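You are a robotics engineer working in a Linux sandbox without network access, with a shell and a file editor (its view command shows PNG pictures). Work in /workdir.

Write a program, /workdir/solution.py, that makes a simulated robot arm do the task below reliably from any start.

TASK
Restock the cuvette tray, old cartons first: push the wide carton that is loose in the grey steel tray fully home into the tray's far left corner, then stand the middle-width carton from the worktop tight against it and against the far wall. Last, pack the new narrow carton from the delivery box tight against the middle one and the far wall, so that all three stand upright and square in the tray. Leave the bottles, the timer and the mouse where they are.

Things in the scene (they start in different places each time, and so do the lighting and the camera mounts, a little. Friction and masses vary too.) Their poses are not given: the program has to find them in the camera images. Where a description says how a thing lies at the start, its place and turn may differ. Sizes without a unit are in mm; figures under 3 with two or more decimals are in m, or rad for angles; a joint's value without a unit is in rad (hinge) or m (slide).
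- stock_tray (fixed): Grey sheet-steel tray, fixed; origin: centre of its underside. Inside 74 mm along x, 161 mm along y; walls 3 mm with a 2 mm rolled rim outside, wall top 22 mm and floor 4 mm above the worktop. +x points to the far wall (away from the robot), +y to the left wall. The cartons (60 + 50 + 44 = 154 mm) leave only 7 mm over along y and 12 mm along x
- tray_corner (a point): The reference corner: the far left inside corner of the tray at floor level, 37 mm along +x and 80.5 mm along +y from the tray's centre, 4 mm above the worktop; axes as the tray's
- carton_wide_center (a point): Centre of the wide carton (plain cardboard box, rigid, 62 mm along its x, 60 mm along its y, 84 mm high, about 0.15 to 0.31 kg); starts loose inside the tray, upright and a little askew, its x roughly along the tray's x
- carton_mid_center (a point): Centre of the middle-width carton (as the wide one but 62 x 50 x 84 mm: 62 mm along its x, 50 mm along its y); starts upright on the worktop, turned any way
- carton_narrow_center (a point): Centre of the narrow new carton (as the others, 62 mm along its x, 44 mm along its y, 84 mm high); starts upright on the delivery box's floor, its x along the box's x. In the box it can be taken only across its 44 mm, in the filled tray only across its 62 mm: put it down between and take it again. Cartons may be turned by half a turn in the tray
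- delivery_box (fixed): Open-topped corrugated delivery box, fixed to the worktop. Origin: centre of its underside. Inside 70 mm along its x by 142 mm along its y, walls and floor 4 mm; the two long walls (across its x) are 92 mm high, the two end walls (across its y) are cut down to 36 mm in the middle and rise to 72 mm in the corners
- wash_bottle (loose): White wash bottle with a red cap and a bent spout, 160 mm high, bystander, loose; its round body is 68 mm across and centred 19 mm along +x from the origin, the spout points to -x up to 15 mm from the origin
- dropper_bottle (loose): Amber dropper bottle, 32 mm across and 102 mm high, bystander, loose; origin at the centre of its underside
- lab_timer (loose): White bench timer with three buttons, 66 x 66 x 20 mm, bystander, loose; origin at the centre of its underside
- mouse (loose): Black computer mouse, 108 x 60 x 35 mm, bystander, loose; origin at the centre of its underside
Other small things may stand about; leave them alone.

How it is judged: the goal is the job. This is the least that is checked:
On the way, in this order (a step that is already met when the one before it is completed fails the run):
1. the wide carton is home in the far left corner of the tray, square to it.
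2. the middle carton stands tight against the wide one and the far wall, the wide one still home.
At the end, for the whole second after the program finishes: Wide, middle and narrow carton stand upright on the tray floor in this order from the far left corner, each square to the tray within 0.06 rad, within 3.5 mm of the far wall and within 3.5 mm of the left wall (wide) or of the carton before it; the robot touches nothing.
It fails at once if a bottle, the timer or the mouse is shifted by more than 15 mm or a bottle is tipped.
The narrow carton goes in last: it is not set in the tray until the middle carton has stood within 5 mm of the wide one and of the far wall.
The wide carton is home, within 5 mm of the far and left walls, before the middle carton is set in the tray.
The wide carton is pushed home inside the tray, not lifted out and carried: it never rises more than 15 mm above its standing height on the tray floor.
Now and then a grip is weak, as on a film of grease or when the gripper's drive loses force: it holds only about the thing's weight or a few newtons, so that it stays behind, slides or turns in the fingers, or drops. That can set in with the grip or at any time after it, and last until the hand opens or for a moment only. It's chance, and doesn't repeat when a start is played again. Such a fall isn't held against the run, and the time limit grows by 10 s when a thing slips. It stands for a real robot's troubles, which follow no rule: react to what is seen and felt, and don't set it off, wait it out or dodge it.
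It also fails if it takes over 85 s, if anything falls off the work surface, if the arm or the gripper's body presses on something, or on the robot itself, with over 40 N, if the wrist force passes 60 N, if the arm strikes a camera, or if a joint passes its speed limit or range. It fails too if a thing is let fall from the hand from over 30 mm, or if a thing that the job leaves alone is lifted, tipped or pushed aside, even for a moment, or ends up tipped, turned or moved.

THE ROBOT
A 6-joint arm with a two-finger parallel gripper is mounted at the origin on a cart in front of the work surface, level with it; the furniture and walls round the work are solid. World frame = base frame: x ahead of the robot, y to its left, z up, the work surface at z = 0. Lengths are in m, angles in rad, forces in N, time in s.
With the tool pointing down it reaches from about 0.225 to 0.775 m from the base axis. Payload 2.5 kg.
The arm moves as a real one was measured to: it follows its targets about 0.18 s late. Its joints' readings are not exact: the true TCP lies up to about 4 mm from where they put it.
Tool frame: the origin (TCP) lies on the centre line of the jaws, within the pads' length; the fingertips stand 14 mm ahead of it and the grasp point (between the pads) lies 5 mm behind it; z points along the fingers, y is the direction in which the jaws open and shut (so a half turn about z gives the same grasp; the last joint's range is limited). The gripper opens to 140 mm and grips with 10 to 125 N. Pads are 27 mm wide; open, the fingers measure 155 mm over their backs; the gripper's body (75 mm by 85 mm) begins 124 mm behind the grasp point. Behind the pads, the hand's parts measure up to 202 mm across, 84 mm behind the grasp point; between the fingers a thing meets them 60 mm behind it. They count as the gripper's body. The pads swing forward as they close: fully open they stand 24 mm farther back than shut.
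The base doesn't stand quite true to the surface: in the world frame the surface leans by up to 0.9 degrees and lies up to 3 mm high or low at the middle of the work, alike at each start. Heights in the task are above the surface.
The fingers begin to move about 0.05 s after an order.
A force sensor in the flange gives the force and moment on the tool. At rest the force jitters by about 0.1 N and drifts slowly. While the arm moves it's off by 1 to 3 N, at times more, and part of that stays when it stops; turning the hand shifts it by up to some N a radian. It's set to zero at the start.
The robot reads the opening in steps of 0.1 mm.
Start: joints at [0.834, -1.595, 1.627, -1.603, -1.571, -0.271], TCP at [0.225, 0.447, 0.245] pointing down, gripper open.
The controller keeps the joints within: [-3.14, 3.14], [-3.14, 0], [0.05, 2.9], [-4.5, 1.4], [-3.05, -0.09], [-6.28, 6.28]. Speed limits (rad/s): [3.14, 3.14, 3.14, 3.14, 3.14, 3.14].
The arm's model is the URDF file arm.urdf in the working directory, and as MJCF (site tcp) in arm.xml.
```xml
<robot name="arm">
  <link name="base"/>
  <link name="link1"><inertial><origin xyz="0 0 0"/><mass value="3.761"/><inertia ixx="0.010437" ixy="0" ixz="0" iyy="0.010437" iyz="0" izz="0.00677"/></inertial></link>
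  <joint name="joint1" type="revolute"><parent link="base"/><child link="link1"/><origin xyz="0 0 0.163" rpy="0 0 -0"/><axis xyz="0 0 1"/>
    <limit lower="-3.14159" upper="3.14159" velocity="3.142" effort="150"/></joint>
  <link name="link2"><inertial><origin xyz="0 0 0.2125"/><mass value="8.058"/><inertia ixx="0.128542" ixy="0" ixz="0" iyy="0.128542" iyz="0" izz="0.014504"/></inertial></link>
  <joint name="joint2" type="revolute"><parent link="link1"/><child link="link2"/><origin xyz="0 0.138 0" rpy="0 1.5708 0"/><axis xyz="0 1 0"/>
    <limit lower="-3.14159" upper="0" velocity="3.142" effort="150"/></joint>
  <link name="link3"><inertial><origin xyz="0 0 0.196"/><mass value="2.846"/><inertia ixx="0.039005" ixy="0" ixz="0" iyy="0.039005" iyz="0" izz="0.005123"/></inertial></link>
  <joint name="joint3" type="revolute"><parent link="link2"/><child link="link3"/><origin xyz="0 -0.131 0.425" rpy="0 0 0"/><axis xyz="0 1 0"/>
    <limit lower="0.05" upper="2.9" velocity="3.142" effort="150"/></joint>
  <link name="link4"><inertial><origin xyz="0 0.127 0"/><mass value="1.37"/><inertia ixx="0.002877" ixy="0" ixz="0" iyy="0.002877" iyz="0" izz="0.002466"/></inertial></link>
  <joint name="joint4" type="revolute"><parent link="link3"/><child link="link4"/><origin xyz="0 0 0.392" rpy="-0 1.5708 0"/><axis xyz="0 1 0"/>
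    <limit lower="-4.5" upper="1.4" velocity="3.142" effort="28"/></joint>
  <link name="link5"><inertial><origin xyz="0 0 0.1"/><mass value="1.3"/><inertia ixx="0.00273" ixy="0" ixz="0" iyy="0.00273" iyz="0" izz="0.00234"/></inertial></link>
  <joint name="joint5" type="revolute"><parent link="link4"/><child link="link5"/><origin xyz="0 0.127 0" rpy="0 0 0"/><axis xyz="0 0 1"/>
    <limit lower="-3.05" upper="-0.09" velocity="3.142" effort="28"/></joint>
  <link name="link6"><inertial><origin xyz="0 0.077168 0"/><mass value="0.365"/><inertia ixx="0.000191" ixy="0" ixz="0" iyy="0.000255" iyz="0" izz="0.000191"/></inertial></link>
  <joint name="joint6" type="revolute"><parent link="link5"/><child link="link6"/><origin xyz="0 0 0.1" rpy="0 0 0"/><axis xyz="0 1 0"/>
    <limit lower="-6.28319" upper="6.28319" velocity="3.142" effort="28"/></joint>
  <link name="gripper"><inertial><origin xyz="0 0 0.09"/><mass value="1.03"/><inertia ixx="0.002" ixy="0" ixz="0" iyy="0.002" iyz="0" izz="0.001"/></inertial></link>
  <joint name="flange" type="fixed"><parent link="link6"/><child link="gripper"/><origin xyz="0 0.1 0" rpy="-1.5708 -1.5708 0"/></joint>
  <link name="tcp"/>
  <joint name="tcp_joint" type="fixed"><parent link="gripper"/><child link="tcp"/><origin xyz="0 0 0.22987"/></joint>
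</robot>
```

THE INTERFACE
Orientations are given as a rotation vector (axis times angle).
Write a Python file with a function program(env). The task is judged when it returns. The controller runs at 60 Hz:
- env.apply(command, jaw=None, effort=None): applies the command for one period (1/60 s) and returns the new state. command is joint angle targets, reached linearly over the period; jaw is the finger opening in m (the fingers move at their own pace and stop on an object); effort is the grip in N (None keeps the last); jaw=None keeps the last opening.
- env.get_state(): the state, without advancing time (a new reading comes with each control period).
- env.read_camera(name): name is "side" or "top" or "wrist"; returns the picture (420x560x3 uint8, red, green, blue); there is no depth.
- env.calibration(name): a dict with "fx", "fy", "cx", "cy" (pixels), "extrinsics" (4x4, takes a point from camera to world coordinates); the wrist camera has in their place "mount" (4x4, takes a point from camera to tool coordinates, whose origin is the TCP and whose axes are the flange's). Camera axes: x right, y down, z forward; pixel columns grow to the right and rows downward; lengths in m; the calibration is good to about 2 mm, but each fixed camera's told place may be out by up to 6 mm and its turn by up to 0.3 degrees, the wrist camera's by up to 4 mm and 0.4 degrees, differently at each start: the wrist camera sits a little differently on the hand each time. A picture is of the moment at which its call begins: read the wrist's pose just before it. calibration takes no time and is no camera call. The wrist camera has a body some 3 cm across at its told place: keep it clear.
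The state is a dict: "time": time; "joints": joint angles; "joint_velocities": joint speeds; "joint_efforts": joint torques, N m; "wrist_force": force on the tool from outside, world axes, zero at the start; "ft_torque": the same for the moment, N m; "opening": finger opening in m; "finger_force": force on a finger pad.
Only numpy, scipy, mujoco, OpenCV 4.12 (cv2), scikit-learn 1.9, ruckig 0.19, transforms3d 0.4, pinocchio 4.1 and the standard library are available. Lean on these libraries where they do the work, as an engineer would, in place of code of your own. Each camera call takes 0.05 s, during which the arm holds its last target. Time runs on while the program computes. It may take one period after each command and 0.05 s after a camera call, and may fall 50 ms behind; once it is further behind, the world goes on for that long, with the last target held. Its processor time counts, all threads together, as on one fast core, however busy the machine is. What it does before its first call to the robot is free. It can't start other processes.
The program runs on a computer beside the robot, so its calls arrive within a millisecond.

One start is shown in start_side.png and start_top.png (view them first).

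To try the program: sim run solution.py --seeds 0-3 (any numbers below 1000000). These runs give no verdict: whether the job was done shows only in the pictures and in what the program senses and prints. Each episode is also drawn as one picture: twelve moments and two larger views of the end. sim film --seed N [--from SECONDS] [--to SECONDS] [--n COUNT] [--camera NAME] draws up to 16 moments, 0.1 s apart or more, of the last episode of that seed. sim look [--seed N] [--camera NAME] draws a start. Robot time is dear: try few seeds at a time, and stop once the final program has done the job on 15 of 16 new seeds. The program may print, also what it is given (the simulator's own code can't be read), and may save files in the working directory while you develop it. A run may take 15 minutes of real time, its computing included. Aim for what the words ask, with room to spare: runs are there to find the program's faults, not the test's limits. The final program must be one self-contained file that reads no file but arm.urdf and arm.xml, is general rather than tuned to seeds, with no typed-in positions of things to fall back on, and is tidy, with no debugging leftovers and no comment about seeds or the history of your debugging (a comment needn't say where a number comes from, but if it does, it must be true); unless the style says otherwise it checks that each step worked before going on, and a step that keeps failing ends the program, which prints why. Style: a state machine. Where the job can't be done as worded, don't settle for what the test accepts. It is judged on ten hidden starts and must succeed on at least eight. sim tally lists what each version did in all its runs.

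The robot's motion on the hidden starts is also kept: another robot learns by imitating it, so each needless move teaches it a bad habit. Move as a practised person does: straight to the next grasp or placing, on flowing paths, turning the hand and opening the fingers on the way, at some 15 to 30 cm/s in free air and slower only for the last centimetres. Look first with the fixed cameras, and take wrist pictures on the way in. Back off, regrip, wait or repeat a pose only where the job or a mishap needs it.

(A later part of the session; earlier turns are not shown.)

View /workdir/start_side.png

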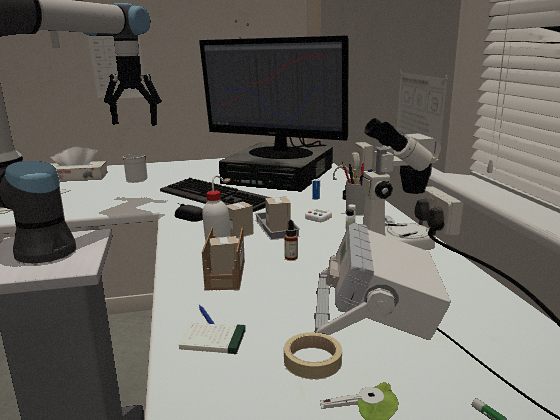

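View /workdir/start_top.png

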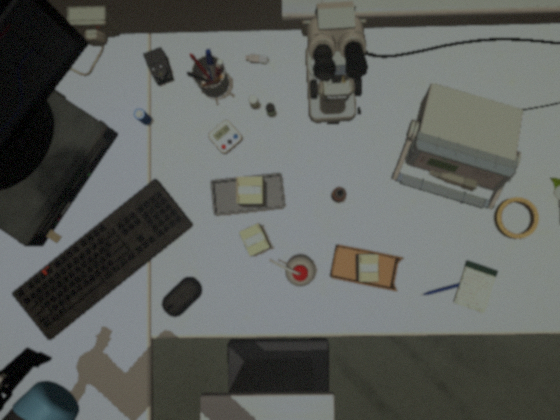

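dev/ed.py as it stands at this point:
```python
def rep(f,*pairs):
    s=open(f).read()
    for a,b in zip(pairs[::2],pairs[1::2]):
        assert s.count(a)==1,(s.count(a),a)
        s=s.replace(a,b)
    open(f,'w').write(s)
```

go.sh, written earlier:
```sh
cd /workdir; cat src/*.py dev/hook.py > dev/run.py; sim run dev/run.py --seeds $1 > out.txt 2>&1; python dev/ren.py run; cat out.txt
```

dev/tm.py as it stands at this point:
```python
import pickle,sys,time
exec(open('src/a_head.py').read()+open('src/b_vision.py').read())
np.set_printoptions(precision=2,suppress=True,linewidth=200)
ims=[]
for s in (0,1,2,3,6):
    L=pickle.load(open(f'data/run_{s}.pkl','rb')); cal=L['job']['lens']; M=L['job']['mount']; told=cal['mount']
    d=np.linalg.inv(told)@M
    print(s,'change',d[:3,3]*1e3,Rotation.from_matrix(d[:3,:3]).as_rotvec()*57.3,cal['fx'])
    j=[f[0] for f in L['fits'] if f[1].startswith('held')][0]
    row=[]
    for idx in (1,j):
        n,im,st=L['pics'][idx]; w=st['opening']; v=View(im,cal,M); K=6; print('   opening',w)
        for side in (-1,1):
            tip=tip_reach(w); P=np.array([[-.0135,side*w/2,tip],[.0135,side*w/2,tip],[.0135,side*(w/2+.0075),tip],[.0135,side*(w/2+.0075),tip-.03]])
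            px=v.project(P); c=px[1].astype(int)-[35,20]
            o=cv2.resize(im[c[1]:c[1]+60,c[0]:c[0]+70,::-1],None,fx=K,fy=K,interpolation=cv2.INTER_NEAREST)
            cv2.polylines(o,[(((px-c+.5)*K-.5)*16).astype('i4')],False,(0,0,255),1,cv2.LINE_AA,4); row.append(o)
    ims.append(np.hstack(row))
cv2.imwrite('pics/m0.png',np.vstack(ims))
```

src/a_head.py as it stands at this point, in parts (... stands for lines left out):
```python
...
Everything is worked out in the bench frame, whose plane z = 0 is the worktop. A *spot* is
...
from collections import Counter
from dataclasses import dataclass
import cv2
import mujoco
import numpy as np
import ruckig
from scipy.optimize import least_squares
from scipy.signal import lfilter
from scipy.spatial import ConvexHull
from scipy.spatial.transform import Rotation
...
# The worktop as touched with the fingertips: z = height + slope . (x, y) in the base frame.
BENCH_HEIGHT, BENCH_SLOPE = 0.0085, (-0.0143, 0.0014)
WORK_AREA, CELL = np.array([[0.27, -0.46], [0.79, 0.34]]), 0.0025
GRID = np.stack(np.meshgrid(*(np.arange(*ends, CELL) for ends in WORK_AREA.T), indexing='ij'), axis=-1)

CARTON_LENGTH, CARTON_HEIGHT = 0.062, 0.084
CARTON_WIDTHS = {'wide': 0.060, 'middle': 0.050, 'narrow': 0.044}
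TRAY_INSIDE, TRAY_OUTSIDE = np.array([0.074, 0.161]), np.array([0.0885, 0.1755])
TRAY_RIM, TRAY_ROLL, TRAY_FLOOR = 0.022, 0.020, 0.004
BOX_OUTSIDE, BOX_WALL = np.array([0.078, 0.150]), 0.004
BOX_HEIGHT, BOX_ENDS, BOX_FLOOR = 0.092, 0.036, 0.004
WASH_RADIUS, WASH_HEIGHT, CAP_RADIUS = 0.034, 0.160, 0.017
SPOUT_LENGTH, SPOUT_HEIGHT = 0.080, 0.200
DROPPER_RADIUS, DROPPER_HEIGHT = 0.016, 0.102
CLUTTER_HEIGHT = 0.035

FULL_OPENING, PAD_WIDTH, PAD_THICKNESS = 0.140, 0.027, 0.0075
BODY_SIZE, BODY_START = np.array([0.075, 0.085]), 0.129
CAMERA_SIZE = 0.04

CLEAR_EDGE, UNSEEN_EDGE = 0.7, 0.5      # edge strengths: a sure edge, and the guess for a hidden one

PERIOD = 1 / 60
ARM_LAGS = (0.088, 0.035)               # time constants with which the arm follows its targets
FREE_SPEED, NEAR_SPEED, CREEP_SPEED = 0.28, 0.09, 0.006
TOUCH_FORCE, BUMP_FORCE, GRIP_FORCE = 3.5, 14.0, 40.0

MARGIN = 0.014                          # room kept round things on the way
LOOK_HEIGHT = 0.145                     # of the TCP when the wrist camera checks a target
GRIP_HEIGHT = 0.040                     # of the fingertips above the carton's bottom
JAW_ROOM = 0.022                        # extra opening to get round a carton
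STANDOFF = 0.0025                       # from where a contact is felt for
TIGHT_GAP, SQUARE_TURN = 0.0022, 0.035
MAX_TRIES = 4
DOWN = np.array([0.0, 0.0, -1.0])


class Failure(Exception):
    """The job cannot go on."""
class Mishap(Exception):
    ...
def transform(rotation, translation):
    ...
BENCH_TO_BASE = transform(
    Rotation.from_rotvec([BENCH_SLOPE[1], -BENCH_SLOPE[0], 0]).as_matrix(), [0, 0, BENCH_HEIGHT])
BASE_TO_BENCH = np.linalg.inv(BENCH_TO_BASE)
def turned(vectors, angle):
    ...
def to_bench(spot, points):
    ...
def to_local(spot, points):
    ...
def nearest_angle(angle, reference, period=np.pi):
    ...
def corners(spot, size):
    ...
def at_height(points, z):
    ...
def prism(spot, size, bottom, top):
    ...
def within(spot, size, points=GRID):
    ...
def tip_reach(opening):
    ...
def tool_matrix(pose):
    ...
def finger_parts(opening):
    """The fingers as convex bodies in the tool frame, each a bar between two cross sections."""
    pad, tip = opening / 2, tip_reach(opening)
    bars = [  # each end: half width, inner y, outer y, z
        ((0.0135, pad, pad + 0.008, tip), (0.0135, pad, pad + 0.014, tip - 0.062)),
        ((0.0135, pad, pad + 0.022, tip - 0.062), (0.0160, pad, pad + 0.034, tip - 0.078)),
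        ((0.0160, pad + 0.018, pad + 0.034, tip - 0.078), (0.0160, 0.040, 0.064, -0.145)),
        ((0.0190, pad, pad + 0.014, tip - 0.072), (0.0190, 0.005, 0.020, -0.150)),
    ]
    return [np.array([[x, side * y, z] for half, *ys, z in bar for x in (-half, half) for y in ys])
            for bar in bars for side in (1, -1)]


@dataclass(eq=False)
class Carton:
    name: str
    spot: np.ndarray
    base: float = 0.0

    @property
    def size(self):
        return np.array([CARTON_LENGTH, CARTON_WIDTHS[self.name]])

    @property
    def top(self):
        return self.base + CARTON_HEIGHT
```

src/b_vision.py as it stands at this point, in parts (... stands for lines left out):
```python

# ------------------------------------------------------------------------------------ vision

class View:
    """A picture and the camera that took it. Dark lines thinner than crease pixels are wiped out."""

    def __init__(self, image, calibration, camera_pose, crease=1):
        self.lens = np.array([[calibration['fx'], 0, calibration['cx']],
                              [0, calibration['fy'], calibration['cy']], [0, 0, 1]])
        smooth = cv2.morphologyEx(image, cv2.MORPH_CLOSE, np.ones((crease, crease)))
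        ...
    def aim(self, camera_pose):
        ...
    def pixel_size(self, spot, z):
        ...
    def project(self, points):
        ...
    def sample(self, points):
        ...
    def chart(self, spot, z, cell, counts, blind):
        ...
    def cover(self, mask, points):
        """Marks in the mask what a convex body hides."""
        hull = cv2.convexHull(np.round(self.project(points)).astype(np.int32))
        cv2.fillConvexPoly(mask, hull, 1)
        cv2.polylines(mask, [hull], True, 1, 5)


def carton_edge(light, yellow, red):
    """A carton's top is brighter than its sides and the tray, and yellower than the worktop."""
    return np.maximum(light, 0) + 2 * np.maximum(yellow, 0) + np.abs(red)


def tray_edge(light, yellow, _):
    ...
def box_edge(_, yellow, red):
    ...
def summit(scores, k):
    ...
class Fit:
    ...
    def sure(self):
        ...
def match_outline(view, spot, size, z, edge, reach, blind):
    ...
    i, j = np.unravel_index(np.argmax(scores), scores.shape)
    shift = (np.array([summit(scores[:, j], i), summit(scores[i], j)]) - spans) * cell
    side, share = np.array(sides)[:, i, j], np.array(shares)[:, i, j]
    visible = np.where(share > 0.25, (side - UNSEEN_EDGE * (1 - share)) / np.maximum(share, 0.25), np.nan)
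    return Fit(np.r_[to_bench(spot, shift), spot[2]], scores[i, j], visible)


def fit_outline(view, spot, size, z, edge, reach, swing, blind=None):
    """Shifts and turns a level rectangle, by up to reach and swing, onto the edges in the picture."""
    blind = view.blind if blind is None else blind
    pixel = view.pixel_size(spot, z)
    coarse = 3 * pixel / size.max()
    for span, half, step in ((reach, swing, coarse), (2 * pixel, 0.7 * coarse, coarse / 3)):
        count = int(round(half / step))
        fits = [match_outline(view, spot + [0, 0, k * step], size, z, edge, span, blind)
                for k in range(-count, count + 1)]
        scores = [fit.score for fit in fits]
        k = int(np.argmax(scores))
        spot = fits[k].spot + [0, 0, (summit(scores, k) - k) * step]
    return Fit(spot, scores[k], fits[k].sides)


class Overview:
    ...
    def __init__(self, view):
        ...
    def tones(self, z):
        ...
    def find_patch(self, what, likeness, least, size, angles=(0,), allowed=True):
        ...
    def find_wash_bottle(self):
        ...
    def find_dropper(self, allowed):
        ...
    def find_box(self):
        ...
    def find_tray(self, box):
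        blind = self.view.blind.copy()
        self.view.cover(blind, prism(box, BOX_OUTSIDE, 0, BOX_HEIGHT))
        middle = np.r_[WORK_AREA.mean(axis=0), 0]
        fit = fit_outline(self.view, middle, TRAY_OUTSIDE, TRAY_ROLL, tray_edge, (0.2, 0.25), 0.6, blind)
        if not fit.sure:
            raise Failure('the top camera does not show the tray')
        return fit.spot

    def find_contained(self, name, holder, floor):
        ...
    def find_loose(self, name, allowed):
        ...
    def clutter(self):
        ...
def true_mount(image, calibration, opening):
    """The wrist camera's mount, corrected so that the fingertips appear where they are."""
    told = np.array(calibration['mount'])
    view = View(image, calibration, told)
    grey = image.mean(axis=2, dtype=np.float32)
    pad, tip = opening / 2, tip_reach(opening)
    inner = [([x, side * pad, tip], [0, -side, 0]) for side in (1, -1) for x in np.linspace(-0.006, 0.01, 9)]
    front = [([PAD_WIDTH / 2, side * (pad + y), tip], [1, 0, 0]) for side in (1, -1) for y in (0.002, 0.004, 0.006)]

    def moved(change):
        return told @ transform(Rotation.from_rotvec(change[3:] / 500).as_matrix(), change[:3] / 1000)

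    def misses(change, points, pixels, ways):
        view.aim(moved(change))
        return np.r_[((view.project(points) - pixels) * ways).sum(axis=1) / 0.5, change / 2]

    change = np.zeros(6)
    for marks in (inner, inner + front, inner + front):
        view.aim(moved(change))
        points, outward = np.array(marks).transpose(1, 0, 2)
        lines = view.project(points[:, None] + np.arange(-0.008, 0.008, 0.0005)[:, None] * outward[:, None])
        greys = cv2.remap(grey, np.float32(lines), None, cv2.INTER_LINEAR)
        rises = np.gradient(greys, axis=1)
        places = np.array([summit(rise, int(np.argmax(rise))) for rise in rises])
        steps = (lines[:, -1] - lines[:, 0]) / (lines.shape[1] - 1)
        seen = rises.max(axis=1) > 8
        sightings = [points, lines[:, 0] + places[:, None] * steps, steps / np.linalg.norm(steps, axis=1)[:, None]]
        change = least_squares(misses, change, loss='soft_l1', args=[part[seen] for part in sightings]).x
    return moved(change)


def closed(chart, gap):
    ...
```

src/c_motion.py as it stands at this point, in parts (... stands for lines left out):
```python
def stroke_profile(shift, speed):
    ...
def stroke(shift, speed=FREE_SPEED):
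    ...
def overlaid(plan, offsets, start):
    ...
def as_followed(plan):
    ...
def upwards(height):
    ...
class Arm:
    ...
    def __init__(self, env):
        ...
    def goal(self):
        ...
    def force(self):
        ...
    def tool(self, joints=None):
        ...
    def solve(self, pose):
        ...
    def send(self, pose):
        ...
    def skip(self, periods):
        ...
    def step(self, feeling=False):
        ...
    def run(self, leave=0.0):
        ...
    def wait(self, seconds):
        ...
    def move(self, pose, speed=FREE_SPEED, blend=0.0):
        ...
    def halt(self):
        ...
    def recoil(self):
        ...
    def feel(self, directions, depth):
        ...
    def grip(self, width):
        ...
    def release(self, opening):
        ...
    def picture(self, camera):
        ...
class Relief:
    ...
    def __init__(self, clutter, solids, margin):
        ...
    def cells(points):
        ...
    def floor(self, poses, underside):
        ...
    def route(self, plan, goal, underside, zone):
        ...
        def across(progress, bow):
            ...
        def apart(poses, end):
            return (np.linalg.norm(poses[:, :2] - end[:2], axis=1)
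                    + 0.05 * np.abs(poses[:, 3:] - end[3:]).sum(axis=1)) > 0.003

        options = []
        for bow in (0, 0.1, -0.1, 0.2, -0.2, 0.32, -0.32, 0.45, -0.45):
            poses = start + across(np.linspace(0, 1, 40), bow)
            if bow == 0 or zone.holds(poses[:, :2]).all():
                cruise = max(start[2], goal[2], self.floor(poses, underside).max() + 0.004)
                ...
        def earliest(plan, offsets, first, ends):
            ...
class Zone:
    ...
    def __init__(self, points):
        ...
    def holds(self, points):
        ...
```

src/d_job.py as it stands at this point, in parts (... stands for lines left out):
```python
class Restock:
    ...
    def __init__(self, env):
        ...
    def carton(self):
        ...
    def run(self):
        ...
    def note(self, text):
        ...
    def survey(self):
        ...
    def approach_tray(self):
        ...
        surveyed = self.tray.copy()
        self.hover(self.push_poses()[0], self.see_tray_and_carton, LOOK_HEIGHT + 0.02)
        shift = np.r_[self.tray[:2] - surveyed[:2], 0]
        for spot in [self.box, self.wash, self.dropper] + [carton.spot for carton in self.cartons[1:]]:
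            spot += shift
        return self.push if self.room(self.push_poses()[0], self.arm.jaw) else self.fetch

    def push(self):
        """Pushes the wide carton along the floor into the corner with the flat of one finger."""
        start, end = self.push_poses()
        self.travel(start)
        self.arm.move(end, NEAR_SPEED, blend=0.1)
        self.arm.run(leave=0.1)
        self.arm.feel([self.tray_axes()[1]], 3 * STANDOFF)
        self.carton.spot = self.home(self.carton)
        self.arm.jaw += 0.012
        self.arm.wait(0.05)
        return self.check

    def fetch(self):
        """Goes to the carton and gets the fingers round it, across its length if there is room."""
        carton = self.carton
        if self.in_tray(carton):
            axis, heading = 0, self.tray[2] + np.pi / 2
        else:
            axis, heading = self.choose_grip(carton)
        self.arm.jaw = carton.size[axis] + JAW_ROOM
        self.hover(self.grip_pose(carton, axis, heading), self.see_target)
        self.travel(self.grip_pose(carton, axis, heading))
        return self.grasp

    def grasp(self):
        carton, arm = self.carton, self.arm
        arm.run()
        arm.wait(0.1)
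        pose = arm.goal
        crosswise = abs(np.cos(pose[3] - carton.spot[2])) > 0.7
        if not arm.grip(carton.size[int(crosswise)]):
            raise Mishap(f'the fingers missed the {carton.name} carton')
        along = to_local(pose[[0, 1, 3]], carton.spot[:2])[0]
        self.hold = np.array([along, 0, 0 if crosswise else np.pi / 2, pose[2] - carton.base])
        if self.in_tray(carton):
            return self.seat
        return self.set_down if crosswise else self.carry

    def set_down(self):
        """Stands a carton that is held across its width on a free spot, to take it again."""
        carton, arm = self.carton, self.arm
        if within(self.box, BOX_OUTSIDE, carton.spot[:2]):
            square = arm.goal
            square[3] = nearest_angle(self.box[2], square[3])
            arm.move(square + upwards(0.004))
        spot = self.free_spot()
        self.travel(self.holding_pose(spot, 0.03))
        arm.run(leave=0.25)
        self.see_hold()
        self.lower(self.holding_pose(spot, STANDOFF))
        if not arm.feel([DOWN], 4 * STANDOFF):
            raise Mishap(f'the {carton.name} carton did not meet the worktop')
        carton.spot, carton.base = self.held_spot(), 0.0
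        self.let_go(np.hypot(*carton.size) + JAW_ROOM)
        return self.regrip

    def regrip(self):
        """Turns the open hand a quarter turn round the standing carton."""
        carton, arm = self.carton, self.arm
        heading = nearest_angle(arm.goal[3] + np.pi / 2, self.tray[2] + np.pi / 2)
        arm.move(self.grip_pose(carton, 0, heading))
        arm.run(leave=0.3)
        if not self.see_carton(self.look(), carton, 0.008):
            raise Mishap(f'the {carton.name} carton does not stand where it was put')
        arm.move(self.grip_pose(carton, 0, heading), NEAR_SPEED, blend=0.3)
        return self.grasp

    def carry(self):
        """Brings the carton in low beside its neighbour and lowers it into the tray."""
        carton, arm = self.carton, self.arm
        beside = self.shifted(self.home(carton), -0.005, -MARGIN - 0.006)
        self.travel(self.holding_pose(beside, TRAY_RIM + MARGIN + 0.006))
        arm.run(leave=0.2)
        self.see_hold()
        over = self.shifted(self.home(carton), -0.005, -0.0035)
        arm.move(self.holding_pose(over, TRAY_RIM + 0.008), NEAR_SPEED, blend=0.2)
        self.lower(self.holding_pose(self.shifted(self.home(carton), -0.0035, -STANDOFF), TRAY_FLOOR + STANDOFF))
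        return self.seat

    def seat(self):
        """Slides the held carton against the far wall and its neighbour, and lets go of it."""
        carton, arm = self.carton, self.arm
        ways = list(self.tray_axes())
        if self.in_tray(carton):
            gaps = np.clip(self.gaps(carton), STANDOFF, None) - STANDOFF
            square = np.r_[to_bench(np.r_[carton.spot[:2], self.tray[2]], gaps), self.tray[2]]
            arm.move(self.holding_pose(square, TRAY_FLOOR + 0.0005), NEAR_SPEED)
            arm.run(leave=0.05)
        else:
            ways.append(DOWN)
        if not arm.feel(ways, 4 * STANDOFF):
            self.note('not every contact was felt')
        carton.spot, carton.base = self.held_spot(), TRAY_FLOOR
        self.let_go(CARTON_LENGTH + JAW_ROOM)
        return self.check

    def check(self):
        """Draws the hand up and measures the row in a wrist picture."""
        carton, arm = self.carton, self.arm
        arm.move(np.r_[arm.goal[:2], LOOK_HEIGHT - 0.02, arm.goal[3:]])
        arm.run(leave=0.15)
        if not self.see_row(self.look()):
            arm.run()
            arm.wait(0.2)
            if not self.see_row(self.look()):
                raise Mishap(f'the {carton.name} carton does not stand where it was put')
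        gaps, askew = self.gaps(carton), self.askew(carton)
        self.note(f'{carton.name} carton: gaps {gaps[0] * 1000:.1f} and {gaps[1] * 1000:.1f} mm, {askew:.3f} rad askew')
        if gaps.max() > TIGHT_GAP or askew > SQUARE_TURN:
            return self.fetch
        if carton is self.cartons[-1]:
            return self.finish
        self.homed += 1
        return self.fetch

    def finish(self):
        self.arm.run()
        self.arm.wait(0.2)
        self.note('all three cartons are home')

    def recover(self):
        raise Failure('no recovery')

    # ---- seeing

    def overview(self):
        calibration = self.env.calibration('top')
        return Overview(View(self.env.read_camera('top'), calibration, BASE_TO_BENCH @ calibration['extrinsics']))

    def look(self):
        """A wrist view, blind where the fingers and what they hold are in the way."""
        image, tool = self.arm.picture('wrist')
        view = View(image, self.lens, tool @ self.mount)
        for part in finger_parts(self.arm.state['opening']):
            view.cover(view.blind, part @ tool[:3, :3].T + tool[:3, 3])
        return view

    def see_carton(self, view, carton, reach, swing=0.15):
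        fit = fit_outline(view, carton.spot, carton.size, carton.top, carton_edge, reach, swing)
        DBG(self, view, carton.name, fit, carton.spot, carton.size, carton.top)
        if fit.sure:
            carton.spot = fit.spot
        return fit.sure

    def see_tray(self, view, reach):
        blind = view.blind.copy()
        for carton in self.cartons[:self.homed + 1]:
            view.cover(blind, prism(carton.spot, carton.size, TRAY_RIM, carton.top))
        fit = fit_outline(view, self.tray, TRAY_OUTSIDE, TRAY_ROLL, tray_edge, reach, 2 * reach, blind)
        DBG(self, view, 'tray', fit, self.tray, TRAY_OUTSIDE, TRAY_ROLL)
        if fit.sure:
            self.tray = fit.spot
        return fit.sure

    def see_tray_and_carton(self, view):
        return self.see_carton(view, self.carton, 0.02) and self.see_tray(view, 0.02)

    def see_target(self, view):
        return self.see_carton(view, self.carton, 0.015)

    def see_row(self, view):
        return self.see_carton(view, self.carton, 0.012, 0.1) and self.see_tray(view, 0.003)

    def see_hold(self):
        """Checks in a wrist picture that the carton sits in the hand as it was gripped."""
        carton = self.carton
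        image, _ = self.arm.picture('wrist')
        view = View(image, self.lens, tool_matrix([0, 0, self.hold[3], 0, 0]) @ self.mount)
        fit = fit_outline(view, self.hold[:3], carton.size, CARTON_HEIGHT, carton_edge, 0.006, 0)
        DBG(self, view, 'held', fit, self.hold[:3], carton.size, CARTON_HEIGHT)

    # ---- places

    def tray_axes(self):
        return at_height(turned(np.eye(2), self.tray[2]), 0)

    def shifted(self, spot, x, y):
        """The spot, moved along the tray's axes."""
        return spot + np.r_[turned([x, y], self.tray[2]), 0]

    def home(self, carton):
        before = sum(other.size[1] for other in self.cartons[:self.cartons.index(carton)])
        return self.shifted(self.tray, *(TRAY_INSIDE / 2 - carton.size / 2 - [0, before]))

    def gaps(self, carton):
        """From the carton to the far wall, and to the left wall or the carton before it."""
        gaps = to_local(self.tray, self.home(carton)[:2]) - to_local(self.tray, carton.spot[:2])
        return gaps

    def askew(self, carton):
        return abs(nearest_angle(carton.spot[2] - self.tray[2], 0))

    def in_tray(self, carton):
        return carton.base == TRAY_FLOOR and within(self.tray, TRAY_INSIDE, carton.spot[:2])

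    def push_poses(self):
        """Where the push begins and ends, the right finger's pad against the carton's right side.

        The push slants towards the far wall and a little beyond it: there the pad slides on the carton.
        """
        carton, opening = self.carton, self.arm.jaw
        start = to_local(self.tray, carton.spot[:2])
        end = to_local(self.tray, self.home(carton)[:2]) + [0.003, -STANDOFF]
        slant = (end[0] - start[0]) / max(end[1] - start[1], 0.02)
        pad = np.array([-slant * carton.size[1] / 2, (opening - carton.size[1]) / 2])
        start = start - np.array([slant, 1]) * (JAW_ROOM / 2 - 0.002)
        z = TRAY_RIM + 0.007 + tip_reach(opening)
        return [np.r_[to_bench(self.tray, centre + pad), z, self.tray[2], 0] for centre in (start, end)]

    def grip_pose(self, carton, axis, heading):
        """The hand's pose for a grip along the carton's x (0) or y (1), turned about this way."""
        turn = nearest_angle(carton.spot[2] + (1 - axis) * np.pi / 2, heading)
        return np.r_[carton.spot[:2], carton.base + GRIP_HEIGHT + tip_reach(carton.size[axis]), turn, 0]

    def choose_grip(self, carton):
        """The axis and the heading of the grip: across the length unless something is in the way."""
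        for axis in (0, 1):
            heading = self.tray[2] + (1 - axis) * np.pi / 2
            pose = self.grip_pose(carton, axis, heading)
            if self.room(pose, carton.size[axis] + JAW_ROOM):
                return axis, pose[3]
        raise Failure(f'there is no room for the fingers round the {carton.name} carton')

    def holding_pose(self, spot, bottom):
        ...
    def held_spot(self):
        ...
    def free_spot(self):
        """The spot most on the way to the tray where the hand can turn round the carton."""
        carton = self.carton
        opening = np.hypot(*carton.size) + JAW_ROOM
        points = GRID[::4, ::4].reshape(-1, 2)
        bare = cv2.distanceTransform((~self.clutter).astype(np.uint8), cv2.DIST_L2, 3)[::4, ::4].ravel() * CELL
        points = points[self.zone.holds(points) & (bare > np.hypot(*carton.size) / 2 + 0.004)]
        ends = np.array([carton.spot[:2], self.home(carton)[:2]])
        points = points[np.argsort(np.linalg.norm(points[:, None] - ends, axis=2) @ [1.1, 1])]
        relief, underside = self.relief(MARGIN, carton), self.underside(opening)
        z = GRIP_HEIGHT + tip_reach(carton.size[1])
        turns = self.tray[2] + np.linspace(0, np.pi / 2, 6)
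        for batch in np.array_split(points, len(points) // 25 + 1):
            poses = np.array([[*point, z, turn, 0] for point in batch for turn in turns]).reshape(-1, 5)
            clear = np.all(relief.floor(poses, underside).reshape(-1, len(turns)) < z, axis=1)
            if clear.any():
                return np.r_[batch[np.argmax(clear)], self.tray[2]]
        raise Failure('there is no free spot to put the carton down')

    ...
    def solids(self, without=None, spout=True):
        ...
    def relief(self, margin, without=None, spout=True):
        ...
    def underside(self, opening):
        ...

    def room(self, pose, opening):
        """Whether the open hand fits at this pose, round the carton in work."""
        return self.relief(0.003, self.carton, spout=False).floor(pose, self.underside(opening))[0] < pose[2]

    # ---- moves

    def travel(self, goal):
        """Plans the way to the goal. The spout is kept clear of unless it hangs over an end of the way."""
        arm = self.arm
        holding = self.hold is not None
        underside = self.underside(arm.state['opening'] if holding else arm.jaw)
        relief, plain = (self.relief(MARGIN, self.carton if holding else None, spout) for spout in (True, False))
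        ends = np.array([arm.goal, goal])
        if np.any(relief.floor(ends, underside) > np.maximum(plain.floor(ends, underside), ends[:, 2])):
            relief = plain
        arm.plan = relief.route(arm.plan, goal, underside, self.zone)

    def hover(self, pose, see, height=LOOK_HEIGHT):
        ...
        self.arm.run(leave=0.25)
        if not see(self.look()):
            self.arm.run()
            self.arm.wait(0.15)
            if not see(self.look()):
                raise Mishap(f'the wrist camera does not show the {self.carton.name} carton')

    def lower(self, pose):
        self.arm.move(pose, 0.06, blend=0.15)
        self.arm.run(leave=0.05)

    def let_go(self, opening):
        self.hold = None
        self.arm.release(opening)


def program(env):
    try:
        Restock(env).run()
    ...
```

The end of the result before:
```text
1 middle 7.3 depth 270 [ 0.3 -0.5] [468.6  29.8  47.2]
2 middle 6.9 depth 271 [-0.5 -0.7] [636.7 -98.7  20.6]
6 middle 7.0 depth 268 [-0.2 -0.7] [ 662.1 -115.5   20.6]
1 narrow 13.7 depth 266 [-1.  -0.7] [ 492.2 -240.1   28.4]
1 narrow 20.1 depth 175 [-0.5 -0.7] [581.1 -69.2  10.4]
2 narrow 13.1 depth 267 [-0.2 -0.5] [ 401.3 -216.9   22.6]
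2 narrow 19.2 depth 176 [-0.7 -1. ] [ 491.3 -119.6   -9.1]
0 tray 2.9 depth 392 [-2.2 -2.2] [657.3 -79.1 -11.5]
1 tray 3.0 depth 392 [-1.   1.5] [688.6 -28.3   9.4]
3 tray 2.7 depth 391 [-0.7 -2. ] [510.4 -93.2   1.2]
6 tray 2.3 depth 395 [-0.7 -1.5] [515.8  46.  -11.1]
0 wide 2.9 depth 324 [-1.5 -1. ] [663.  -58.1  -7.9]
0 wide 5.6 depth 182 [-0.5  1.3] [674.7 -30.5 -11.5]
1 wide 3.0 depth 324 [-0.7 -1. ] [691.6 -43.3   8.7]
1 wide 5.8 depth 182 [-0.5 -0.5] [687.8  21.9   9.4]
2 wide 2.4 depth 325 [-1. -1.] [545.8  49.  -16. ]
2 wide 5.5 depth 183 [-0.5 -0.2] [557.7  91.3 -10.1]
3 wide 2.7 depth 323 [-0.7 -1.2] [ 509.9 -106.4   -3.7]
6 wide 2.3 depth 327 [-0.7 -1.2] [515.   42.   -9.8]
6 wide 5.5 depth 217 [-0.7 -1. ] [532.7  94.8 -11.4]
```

```bash
cd /workdir; python - <<'E'
import sys; sys.path.insert(0,'dev'); from ed import rep
rep('src/a_head.py',"np.array([0.0885, 0.1755])","np.array([0.088, 0.175])",
'''    @property
    def top(self):''','''    @property
    def face(self):
        """The size of its top as the cameras see it, within the bevelled edges."""
        return self.size - 0.0007

    @property
    def top(self):''',
"TIGHT_GAP, SQUARE_TURN = 0.0022, 0.035","TIGHT_GAP, SQUARE_TURN = 0.0025, 0.035",
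"LOOK_HEIGHT = 0.145                     # of the TCP when the wrist camera checks a target\n","LOOK_HEIGHT = 0.145                     # of the TCP when the wrist camera checks a target\nSEARCH_HEIGHT = 0.22                    # and when it looks for a lost carton\n",
"0.28, 0.09, 0.006","0.27, 0.09, 0.007")
s=open('src/b_vision.py').read()
a=s.index('class View'); b=s.index('def carton_edge')
s=s[:a]+'''class Camera:
    def __init__(self, calibration, pose):
        self.lens = np.array([[calibration['fx'], 0, calibration['cx']],
                              [0, calibration['fy'], calibration['cy']], [0, 0, 1]])
        self.matrix = self.lens @ np.linalg.inv(pose)[:3]
        self.eye = pose[:3, 3]

    def project(self, points):
        rays = points @ self.matrix[:, :3].T + self.matrix[:, 3]
        return rays[..., :2] / np.maximum(rays[..., 2:], 1e-3)

    def pixel_size(self, spot, z):
        return np.linalg.norm(self.eye - at_height(spot[:2], z)) / self.lens[0, 0]

    def hidden_by(self, bodies):
        """A mask of the picture that marks what these convex bodies hide."""
        mask = np.zeros(PICTURE_SHAPE, np.uint8)
        for points in bodies:
            hull = cv2.convexHull(np.round(self.project(points)).astype(np.int32))
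            cv2.fillConvexPoly(mask, hull, 1)
            cv2.polylines(mask, [hull], True, 1, 5)
        return mask


class View(Camera):
    """A picture as log brightness, yellowness and redness, with the bodies that are in its way.

    Dark lines thinner than crease pixels, like the folds in a carton's top, are wiped out.
    """

    def __init__(self, image, calibration, pose, in_the_way=(), crease=1):
        super().__init__(calibration, pose)
        smooth = cv2.morphologyEx(image, cv2.MORPH_CLOSE, np.ones((crease, crease)))
        red, green, blue = cv2.split(cv2.log(smooth.astype(np.float32) + 12))
        self.tones = cv2.merge([(red + green + blue) / 3, (red + green) / 2 - blue, red - green])
        self.blind = self.hidden_by(in_the_way)

    def sample(self, points):
        """The tones at a two-dimensional array of points."""
        return cv2.split(cv2.remap(self.tones, np.float32(self.project(points)), None, cv2.INTER_LINEAR,
                                   borderMode=cv2.BORDER_REPLICATE))

    def chart(self, spot, z, cell, counts, blind):
        """The tones at height z on a grid centred on the spot, and where they can be seen."""
        plane = np.array([[*turned([0, cell], spot[2]), 0, 0], [*turned([cell, 0], spot[2]), 0, 0],
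                          [*to_bench(spot, -cell * counts), z, 1]])
        warp = (self.matrix @ plane.T, tuple(2 * counts[::-1] + 1))
        tones = cv2.warpPerspective(self.tones, *warp, flags=cv2.WARP_INVERSE_MAP | cv2.INTER_LINEAR)
        hidden = cv2.warpPerspective(blind, *warp, flags=cv2.WARP_INVERSE_MAP, borderValue=1)
        return cv2.split(tones), hidden == 0


'''+s[b:]
open('src/b_vision.py','w').write(s)
rep('src/b_vision.py',
"swing, blind=None):","swing, in_the_way=()):",
"    blind = view.blind if blind is None else blind\n","    blind = view.blind | view.hidden_by(in_the_way)\n",
'''        blind = self.view.blind.copy()
        self.view.cover(blind, prism(box, BOX_OUTSIDE, 0, BOX_HEIGHT))
''','',"(0.2, 0.25), 0.6, blind)","(0.2, 0.25), 0.6,\n                          [prism(box, BOX_OUTSIDE, 0, BOX_HEIGHT)])",
"    view = View(image, calibration, told)\n","",
'''        view.aim(moved(change))
        return np.r_[((view.project(points) - pixels) * ways).sum(axis=1) / 0.5, change / 2]''','''        expected = Camera(calibration, moved(change)).project(points)
        return np.r_[((expected - pixels) * ways).sum(axis=1) / 0.5, change / 2]''',
'''        view.aim(moved(change))
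        points, outward''','''        points, outward''',
"lines = view.project(points[:, None] + np.arange(-0.008, 0.008, 0.0005)[:, None] * outward[:, None])","across = points[:, None] + np.arange(-0.008, 0.008, 0.0005)[:, None] * outward[:, None]\n        lines = Camera(calibration, moved(change)).project(across)")
rep('src/a_head.py',"CLEAR_EDGE, UNSEEN","PICTURE_SHAPE = (420, 560)\nCLEAR_EDGE, UNSEEN")
rep('src/c_motion.py',"self.floor(poses, underside).max() + 0.004)","self.floor(poses, underside).max() + 0.008)")

s=open('src/d_job.py').read()
a=s.index('    def push(self)'); b=s.index('    # ---- places')
s=s[:a]+'''    def push(self):
        """Pushes the wide carton along the floor into the corner with the flat of one finger."""
        start, end = self.push_poses()
        self.travel(start)
        self.arm.move(end, NEAR_SPEED, blend=0.1)
        self.arm.run(leave=0.1)
        if not self.arm.feel([self.tray_axes()[1]], 3 * STANDOFF):
            self.note('the left wall was not felt')
        self.carton.spot = self.home(self.carton)
        return self.check

    def fetch(self):
        """Goes to the carton and gets the fingers round it, across its length if there is room."""
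        carton = self.carton
        axis, heading = self.choose_grip(carton)
        self.hover(self.grip_pose(carton, axis, heading), carton.size[axis] + JAW_ROOM,
                   lambda view: self.see_carton(view, carton, 0.015))
        self.travel(self.grip_pose(carton, axis, heading))
        return self.grasp

    def grasp(self):
        carton, arm = self.carton, self.arm
        arm.run()
        arm.wait(0.1)
        pose = arm.goal
        crosswise = abs(np.cos(pose[3] - carton.spot[2])) > 0.7
        if not arm.grip(carton.size[int(crosswise)]):
            raise Mishap(f'the fingers missed the {carton.name} carton')
        self.hold = np.array([0, 0, 0 if crosswise else np.pi / 2, pose[2] - carton.base])
        if crosswise:
            return self.set_down
        return self.seat if self.in_tray(carton) else self.carry

    def set_down(self):
        """Stands a carton that is held across its width on a free spot, to take it again."""
        carton, arm = self.carton, self.arm
        if within(self.box, BOX_OUTSIDE, carton.spot[:2]):
            square = arm.goal
            square[3] = nearest_angle(self.box[2], square[3])
            arm.move(square + upwards(0.004))
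        spot = self.free_spot()
        self.travel(self.holding_pose(spot, 0.022))
        arm.run(leave=0.3)
        self.see_hold()
        self.lower(self.holding_pose(spot, STANDOFF), blend=0.3)
        if not arm.feel([DOWN], 4 * STANDOFF):
            self.note('the worktop was not felt')
        self.let_go(0.0, np.hypot(*carton.size) + JAW_ROOM)
        return self.regrip

    def regrip(self):
        """Turns the open hand a quarter turn round the standing carton."""
        carton, arm = self.carton, self.arm
        heading = self.tray[2] + np.pi / 2
        arm.move(self.grip_pose(carton, 0, heading))
        arm.run(leave=0.25)
        if not self.see_carton(self.look(), carton, 0.008):
            raise Mishap(f'the {carton.name} carton does not stand where it was put')
        arm.move(self.grip_pose(carton, 0, heading), NEAR_SPEED, blend=0.3)
        return self.grasp

    def carry(self):
        """Brings the carton in low beside its neighbour and lowers it into the tray."""
        home = self.home(self.carton)
        self.travel(self.holding_pose(self.shifted(home, -0.005, -MARGIN - 0.006), TRAY_RIM + MARGIN + 0.006))
        self.arm.run(leave=0.25)
        self.see_hold()
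        self.arm.move(self.holding_pose(self.shifted(home, -0.005, -0.0035), TRAY_RIM + 0.008), NEAR_SPEED, 0.25)
        self.lower(self.holding_pose(self.shifted(home, -0.003, -STANDOFF), TRAY_FLOOR + STANDOFF), blend=0.15)
        return self.seat

    def seat(self):
        """Slides the held carton against the far wall and its neighbour, and lets go of it."""
        carton, arm = self.carton, self.arm
        ways = list(self.tray_axes())
        if self.in_tray(carton):
            slide = np.maximum(self.gaps(carton) - STANDOFF, 0)
            square = self.shifted(np.r_[carton.spot[:2], self.tray[2]], *slide)
            arm.move(self.holding_pose(square, TRAY_FLOOR + 0.001), NEAR_SPEED)
            arm.run()
            arm.wait(0.15)
        else:
            ways.append(DOWN)
        if not arm.feel(ways, 4 * STANDOFF):
            self.note('not every contact was felt')
        self.let_go(TRAY_FLOOR, CARTON_LENGTH + JAW_ROOM)
        return self.check

    def check(self):
        """Draws the hand up and measures the row in a wrist picture; any doubt gets a second look."""
        arm = self.arm
        arm.move(np.r_[self.carton.spot[:2], LOOK_HEIGHT, arm.goal[3:]])
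        arm.run(leave=0.35)
        if not self.see_row(self.look()) or self.first_loose() <= self.homed:
            arm.run()
            arm.wait(0.15)
            if not self.see_row(self.look()):
                raise Mishap(f'the {self.carton.name} carton does not stand where it was put')
        far, left = 1000 * self.gaps(self.carton)
        self.note(f'{self.carton.name} carton: {far:.1f} mm from the far wall, {left:.1f} mm from its place '
                  f'in the row, {self.askew(self.carton):.3f} rad askew')
        if self.first_loose() == len(self.cartons):
            return self.finish
        self.homed = self.first_loose()
        return self.fetch

    def finish(self):
        self.arm.run()
        self.arm.wait(0.2)
        self.note('all three cartons are home')

    def recover(self):
        """After a mishap: puts down what is still held, else draws the hand up to look."""
        arm = self.arm
        if arm.gripped:
            return self.put_aside
        if self.hold is not None:
            self.carton.spot, self.hold = np.r_[arm.tool()[:2, 3], 0], None
        arm.move(np.r_[arm.goal[:2], max(SEARCH_HEIGHT, arm.goal[2]), arm.goal[3], 0], blend=0.2)
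        arm.run(leave=0.2)
        return self.search

    def put_aside(self):
        """Stands a carton that has shifted in the hand on a free spot, where it settles."""
        self.carton.spot = self.held_spot()
        spot = self.free_spot()
        self.hold[3] += 0.008
        self.travel(self.holding_pose(spot, 0.004))
        self.arm.run(leave=0.05)
        self.arm.feel([DOWN], self.arm.goal[2] - GRIP_HEIGHT)
        self.let_go(0.0, self.arm.gripped + 2 * JAW_ROOM)
        return self.recover

    def search(self):
        """Looks round with the wrist camera for a carton that is not where it should be."""
        carton, arm = self.carton, self.arm
        arm.release(FULL_OPENING)
        arm.run()
        arm.wait(0.1)
        view = self.look()
        others = [prism(c.spot, c.size, c.base, c.top) for c in self.cartons if c is not carton]
        fit = fit_outline(view, carton.spot, carton.face, CARTON_HEIGHT + 0.002, carton_edge, 0.12, np.pi / 2, others)
        DBG(self, view, 'search', fit, carton.spot, carton.size, carton.top)
        if fit.score < 1.1:
            raise Failure(f'the {carton.name} carton is lost or has fallen over')
        carton.spot = fit.spot
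        carton.base = self.floor_under(carton.spot)
        return self.fetch

    # ---- seeing

    def overview(self):
        calibration = self.env.calibration('top')
        return Overview(View(self.env.read_camera('top'), calibration, BASE_TO_BENCH @ calibration['extrinsics']))

    def fingers(self, tool):
        return [part @ tool[:3, :3].T + tool[:3, 3] for part in finger_parts(self.arm.state['opening'])]

    def look(self):
        image, tool = self.arm.picture('wrist')
        return View(image, self.lens, tool @ self.mount, self.fingers(tool), crease=3)

    def in_sight(self, carton):
        """Whether the carton's top would now be in the wrist picture, clear of the fingers."""
        tool = self.arm.tool()
        camera = Camera(self.lens, tool @ self.mount)
        top = camera.hidden_by([at_height(corners(carton.spot, carton.size), carton.top)])
        return top.any() and not np.any(top & camera.hidden_by(self.fingers(tool)))

    def see_carton(self, view, carton, reach, swing=0.15):
        fit = fit_outline(view, carton.spot, carton.face, carton.top, carton_edge, reach, swing)
        DBG(self, view, carton.name, fit, carton.spot, carton.size, carton.top)
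        if fit.sure:
            carton.spot = fit.spot
        return fit.sure

    def see_tray(self, view, reach):
        contents = [prism(c.spot, c.size, TRAY_RIM, c.top) for c in self.cartons]
        fit = fit_outline(view, self.tray, TRAY_OUTSIDE, TRAY_ROLL, tray_edge, reach, 2 * reach, contents)
        DBG(self, view, 'tray', fit, self.tray, TRAY_OUTSIDE, TRAY_ROLL)
        if fit.sure:
            self.tray = fit.spot
        return fit.sure

    def see_tray_and_carton(self, view):
        return self.see_carton(view, self.carton, 0.02) and self.see_tray(view, 0.02)

    def see_row(self, view):
        """Measures the cartons in the tray. Those wedged between others can only have moved along x."""
        if not self.see_carton(view, self.carton, 0.012, 0.1):
            return False
        self.see_tray(view, 0.003)
        for carton in self.cartons[:self.homed]:
            fit = fit_outline(view, carton.spot, carton.face, carton.top, carton_edge, (0.008, 0), 0.06)
            DBG(self, view, carton.name, fit, carton.spot, carton.size, carton.top)
            if np.any(fit.sides[:2] > CLEAR_EDGE):
                x = to_local(self.tray, fit.spot[:2])[0] - to_local(self.tray, self.home(carton)[:2])[0]
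                carton.spot = np.r_[self.shifted(self.home(carton), x, 0)[:2], fit.spot[2]]
        return True

    def see_hold(self):
        """Measures in a wrist picture where the carton sits in the hand, and that it has not turned."""
        carton = self.carton
        image, _ = self.arm.picture('wrist')
        view = View(image, self.lens, tool_matrix([0, 0, self.hold[3], 0, 0]) @ self.mount, crease=3)
        sags = np.arange(-0.004, GRIP_HEIGHT, 0.002)
        fits = [match_outline(view, self.hold[:3], carton.face, CARTON_HEIGHT - sag, carton_edge, 0.008, view.blind)
                for sag in sags]
        sag, fit = max(zip(sags, fits), key=lambda pair: pair[1].score)
        DBG(self, view, 'held %.1f' % (sag * 1e3), fit, self.hold[:3], carton.size, CARTON_HEIGHT - sag)
        if sag > 0.005:
            self.hold[3] += sag
        if sag > 0.012 or abs(fit.spot[0]) > 0.005 or np.any(fit.sides < CLEAR_EDGE):
            self.arm.halt()
            raise Mishap(f'the {carton.name} carton has shifted in the hand')
        self.hold[0] = fit.spot[0]

'''+s[b:]
open('src/d_job.py','w').write(s)
rep('src/d_job.py',
'''        gaps = to_local(self.tray, self.home(carton)[:2]) - to_local(self.tray, carton.spot[:2])
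        return gaps
''','''        return to_local(self.tray, self.home(carton)[:2]) - to_local(self.tray, carton.spot[:2])
''','"""From the carton to the far wall, and to the left wall or the carton before it."""','"""How far the carton stands from its home, along the tray\'s axes."""',
'''        return carton.base == TRAY_FLOOR and within(self.tray, TRAY_INSIDE, carton.spot[:2])
''','''        """Whether the carton stands in the tray the right way round, so that it can be slid home."""
        return within(self.tray, TRAY_INSIDE, carton.spot[:2]) and self.askew(carton) < 0.3

    def first_loose(self):
        """The number of the first carton that is not tight and square in its place."""
        loose = [self.gaps(c).max() > TIGHT_GAP or self.askew(c) > SQUARE_TURN or not self.in_tray(c)
                 for c in self.cartons]
        return (loose + [True]).index(True)

    def floor_under(self, spot):
        if within(self.tray, TRAY_INSIDE, spot[:2]):
            return TRAY_FLOOR
        return BOX_FLOOR if within(self.box, BOX_OUTSIDE, spot[:2]) else 0.0
''',
'''        """The axis and the heading of the grip: across the length unless something is in the way."""
''','''        """The axis and the heading of the grip: across the length unless something is in the way."""
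        if self.in_tray(carton):
            return 0, self.tray[2] + np.pi / 2
''',
'''        relief, underside = self.relief(MARGIN, carton), self.underside(opening)
''','''        underside = self.underside(opening)
''',
'''        for batch in np.array_split(points, len(points) // 25 + 1):
            poses = np.array([[*point, z, turn, 0] for point in batch for turn in turns]).reshape(-1, 5)
            clear = np.all(relief.floor(poses, underside).reshape(-1, len(turns)) < z, axis=1)
            if clear.any():
                return np.r_[batch[np.argmax(clear)], self.tray[2]]
''','''        relief = self.relief(MARGIN, carton)
        for batch in np.array_split(points, len(points) // 25 + 1):
            poses = np.array([[*point, z, turn, 0] for point in batch for turn in turns]).reshape(-1, 5)
            clear = np.all(relief.floor(poses, underside).reshape(-1, len(turns)) < z, axis=1)
            if clear.any():
                return np.r_[batch[np.argmax(clear)], self.tray[2]]
''',
"    def travel(self, goal):","    def travel(self, goal, opening=0.0):",
"self.underside(arm.state['opening'] if holding else arm.jaw, holding)","self.underside(max(arm.state['opening'], opening), holding)",
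"LOOK_HEIGHT, pose[3:]])\n        while","LOOK_HEIGHT, pose[3:]], opening)\n        while",
'''        self.arm.run(leave=0.3)
        if not see(self.look()):''','''        self.arm.run(leave=0.35)
        for _ in range(30):
            if self.in_sight(self.carton):
                break
            self.arm.step()
        if not see(self.look()):''',
'''    def lower(self, pose):
        self.arm.move(pose, 0.06, blend=0.15)''','''    def lower(self, pose, blend):
        self.arm.move(pose, 0.06, blend)''',
'''    def let_go(self, opening):
        self.hold = None
''','''    def let_go(self, base, opening):
        self.carton.spot, self.carton.base, self.hold = self.held_spot(), base, None
''')
E
bash dev/go.sh 4-7
```

```text
seed 4: ran (24.68 s, 0.35 s of it while the program computed)
  peaks (forces smoothed over 0.04 s; joint_speed as a share of its limit): {'wrist_N': 9.54, 'joint_speed': 0.66}
  printed:
      0.0 s  survey
      0.0 s  approach_tray
            fit wide [ 2.  -2.8 -0.2] [2.3 2.3 2.7 2.5] 1.56
            fit tray [ 1.8 -2.7 -0.2] [1.8 1.5 1.7 1.5] 1.25
      2.7 s  push
      5.2 s  check
            fit wide [ 1.6  0.7 -0.1] [2.8 1.8 2.1 2.1] 1.38
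            fit tray [ 1.7 -0.   0.4] [1.6 nan 2.  1.8] 1.17
      5.7 s  wide carton: -0.2 mm from the far wall, -0.6 mm from its place in the row, 0.010 rad askew
      5.7 s  fetch
            fit middle [1.5 1.  0.3] [1.9 2.4 2.2 2.2] 1.48
      7.0 s  grasp
      8.1 s  carry
            fit held 2.0 [-0.  -0.1  0. ] [2.3 2.9 2.4 2.4] 1.58
     10.3 s  seat
     11.2 s  check
            fit middle [ 0.3  0.  -0.1] [2.3 2.2 2.4 0.6] 1.34
            fit tray [-0.2  0.1 -0.6] [nan 1.7 1.6 1.6] 1.04
            fit wide [0.  0.5 0.4] [2.3 2.3 1.7 1.3] 1.36
     11.6 s  middle carton: -0.1 mm from the far wall, -0.8 mm from its place in the row, 0.008 rad askew
     11.6 s  fetch
            fit narrow [ 2.5 -0.   0.9] [2.7 2.4 2.3 1.9] 1.52
     13.1 s  grasp
     14.2 s  set_down
            fit held 0.0 [0.9 0.1 0. ] [2.4 1.6 2.  2.5] 1.45
     18.0 s  regrip
            fit narrow [-0.5  0.8  0.3] [2.2 2.  2.2 2.4] 1.48
     19.1 s  grasp
     19.8 s  carry
            fit held 2.0 [-0.8 -0.3  0. ] [2.3 2.9 2.3 2.3] 1.56
     21.5 s  seat
     22.4 s  check
            fit narrow [ 0.   0.1 -0. ] [2.3 2.4 2.1 0.8] 1.35
            fit tray [0.6 0.5 0.6] [nan 1.7 nan nan] 0.88
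            fit wide [0.5 1.2 0.1] [2.2 2.  1.7 1.3] 1.35
            fit middle [ 0.6  1.2 -0.2] [2.3 2.3 1.  1.7] 1.34
     22.8 s  narrow carton: -0.3 mm from the far wall, -0.6 mm from its place in the row, 0.000 rad askew
     22.8 s  finish
     23.4 s  all three cartons are home
    KEY dac99c
seed 5: ran (25.8 s, 0.2 s of it while the program computed)
  peaks (forces smoothed over 0.04 s; joint_speed as a share of its limit): {'wrist_N': 11.33, 'joint_speed': 0.65}
  printed:
      0.0 s  survey
      0.0 s  approach_tray
            fit wide [-2.9 -1.1 -0.5] [2.1 1.8 2.9 2.7] 1.54
            fit tray [-3.1 -1.5 -0.4] [1.7 2.1 1.5 1.8] 1.27
      2.5 s  push
      5.0 s  check
            fit wide [ 1.3  0.5 -0.7] [2.7 1.8 2.2 2.3] 1.39
            fit tray [ 3.6 -0.2 -0. ] [1.5 nan 2.4 1.6] 1.18
      5.5 s  wide carton: 2.4 mm from the far wall, -0.5 mm from its place in the row, 0.012 rad askew
      5.5 s  fetch
            fit middle [ 0.9  1.7 -0.6] [2.5 2.2 2.6 2.3] 1.56
      7.2 s  grasp
      8.4 s  carry
            fit held 2.0 [-0.3 -0.1  0. ] [2.7 3.4 2.2 2.5] 1.63
     10.6 s  seat
     11.4 s  check
            fit middle [0.1 0.3 0.2] [2.4 2.6 2.1 0.5] 1.33
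            fit tray [-2.   0.2 -0.1] [nan 2.3 2.3 1.5] 1.11
            fit wide [0.1 0.3 0.8] [1.8 2.6 1.8 0.8] 1.29
     11.8 s  middle carton: 0.5 mm from the far wall, -0.7 mm from its place in the row, 0.005 rad askew
     11.8 s  fetch
            fit narrow [2.6 0.9 0. ] [2.5 3.2 2.9 1.9] 1.61
     13.8 s  grasp
     14.9 s  set_down
            fit held 2.0 [ 0.1 -0.2  0. ] [2.4 2.  2.1 3. ] 1.53
     19.1 s  regrip
            fit narrow [0.3 0.6 0.2] [2.5 2.3 2.4 2.3] 1.54
     20.2 s  grasp
     20.8 s  carry
            fit held 2.0 [-0.6 -0.2  0. ] [2.7 3.4 2.2 2.3] 1.63
     22.7 s  seat
     23.5 s  check
            fit narrow [-0.1  0.3  0.2] [2.3 2.5 2.3 0.5] 1.33
            fit tray [0.4 0.4 0. ] [nan 2.4 nan nan] 0.93
            fit wide [0.4 0.7 0.2] [2.  2.5 2.2 0.7] 1.33
            fit middle [0.5 0.2 0.5] [2.6 1.8 0.5 0.8] 1.15
     23.9 s  narrow carton: 0.4 mm from the far wall, -0.8 mm from its place in the row, 0.003 rad askew
     23.9 s  finish
     24.5 s  all three cartons are home
    KEY 3abde1
seed 6: ran (24.76 s, 0.38 s of it while the program computed)
  peaks (forces smoothed over 0.04 s; joint_speed as a share of its limit): {'wrist_N': 10.53, 'joint_speed': 0.61}
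  printed:
      0.0 s  survey
      0.0 s  approach_tray
            fit wide [-2.9  1.2 -0.8] [2.7 1.7 2.8 2.3] 1.54
            fit tray [-3.5  1.6 -0.8] [1.6 1.7 1.6 1.6] 1.23
      2.3 s  push
      4.7 s  check
            fit wide [1.5 0.3 0.3] [2.6 2.1 2.4 2.4] 1.42
            fit tray [0.2 0.2 0.3] [1.7 nan 1.8 1.7] 1.16
      5.2 s  wide carton: -1.5 mm from the far wall, -0.3 mm from its place in the row, 0.000 rad askew
      5.2 s  fetch
            fit middle [-0.7  0.6 -0.7] [2.2 2.  2.5 2.2] 1.49
      6.7 s  grasp
      7.9 s  carry
            fit held 2.0 [-0.3 -0.2  0. ] [2.7 3.1 2.  2.4] 1.59
     10.1 s  seat
     11.0 s  check
            fit middle [ 0.8  0.1 -0.7] [2.2 2.4 2.1 0.7] 1.33
            fit tray [ 1.3 -0.4 -0.1] [nan 1.9 1.7 1.7] 1.06
            fit wide [ 0.3  0.5 -0.2] [2.2 2.9 2.3 0.8] 1.4
     11.5 s  middle carton: 0.1 mm from the far wall, -0.8 mm from its place in the row, 0.011 rad askew
     11.5 s  fetch
            fit narrow [0.2 1.8 0.8] [2.6 2.8 2.8 1.6] 1.56
     13.1 s  grasp
     14.2 s  set_down
            fit held 2.0 [-0.  -0.4  0. ] [2.5 2.1 2.4 2.9] 1.57
     18.0 s  regrip
            fit narrow [0.4 0.5 0.2] [2.1 2.2 2.4 2.5] 1.52
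     19.1 s  grasp
     19.8 s  carry
            fit held 0.0 [0.1 0.1 0. ] [2.6 3.3 2.2 2.3] 1.6
     21.5 s  seat
     22.4 s  check
            fit narrow [ 0.1 -0.4 -0.5] [2.5 2.5 2.1 0.9] 1.39
            fit tray [0.4 0.6 0. ] [nan 1.7 nan nan] 0.89
            fit wide [0.5 1.2 0.7] [1.8 2.6 1.5 0.9] 1.28
            fit middle [0.6 1.2 0.3] [3.1 2.3 1.1 1.5] 1.38
     22.8 s  narrow carton: -0.2 mm from the far wall, -1.0 mm from its place in the row, 0.009 rad askew
     22.8 s  finish
     23.4 s  all three cartons are home
    KEY d4c2ca
seed 7: ran (25.25 s, 0.33 s of it while the program computed)
  peaks (forces smoothed over 0.04 s; joint_speed as a share of its limit): {'wrist_N': 10.62, 'joint_speed': 0.64}
  printed:
      0.0 s  survey
      0.0 s  approach_tray
            fit wide [-4.6 -1.5 -0. ] [2.4 2.2 2.9 2.4] 1.58
            fit tray [-6.3 -2.1  0.2] [1.9 1.8 1.7 1.9] 1.33
      2.9 s  push
      5.1 s  check
            fit wide [2.2 1.  0.5] [2.4 2.1 2.2 2.2] 1.38
            fit tray [ 3.5 -0.   0.1] [1.7 nan 2.1 1.9] 1.21
      5.6 s  wide carton: 1.4 mm from the far wall, -0.9 mm from its place in the row, 0.008 rad askew
      5.6 s  fetch
            fit middle [ 1.7  1.7 -1.1] [2.1 2.  2.  2. ] 1.43
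      7.5 s  grasp
      8.6 s  carry
            fit held 2.0 [-0.1  0.   0. ] [2.6 3.  2.2 1.9] 1.55
     10.8 s  seat
     11.6 s  check
            fit middle [-0.1  0.2 -0.3] [2.2 2.1 2.2 0.6] 1.29
            fit tray [-1.2  0.3 -0.2] [nan 2.2 1.9 1.9] 1.12
            fit wide [ 0.1  0.3 -0.8] [2.2 2.9 2.7 0.6] 1.4
     12.0 s  middle carton: 0.6 mm from the far wall, -0.5 mm from its place in the row, 0.000 rad askew
     12.0 s  fetch
            fit narrow [1.5 2.7 0.6] [1.8 3.  2.3 2.2] 1.53
     13.6 s  grasp
     14.8 s  set_down
            fit held 2.0 [ 0.3 -0.   0. ] [1.9 1.7 2.5 2.8] 1.49
     18.5 s  regrip
            fit narrow [0.1 0.6 0.2] [2.  1.8 1.8 2.2] 1.39
     19.6 s  grasp
     20.2 s  carry
            fit held 2.0 [-0.8 -0.1  0. ] [2.6 3.1 2.3 2. ] 1.57
     22.1 s  seat
     23.0 s  check
            fit narrow [-0.3  0.6 -0.3] [2.3 2.2 2.  0.3] 1.24
            fit tray [0.3 0.1 0. ] [nan 2.1 nan nan] 0.91
            fit wide [0.3 0.5 0.3] [2.3 2.5 2.  0.9] 1.36
            fit middle [0.6 1.2 0.2] [2.8 2.1 0.7 1.4] 1.27
     23.4 s  narrow carton: 0.4 mm from the far wall, -1.1 mm from its place in the row, 0.005 rad askew
     23.4 s  finish
     23.9 s  all three cartons are home
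    KEY 007680
seed 4 drawn, picture: /workdir/pics/film_80_4.png
seed 5 drawn, picture: /workdir/pics/film_80_5.png
seed 6 drawn, picture: /workdir/pics/film_80_6.png
seed 7 drawn, picture: /workdir/pics/film_80_7.png
4 run
```

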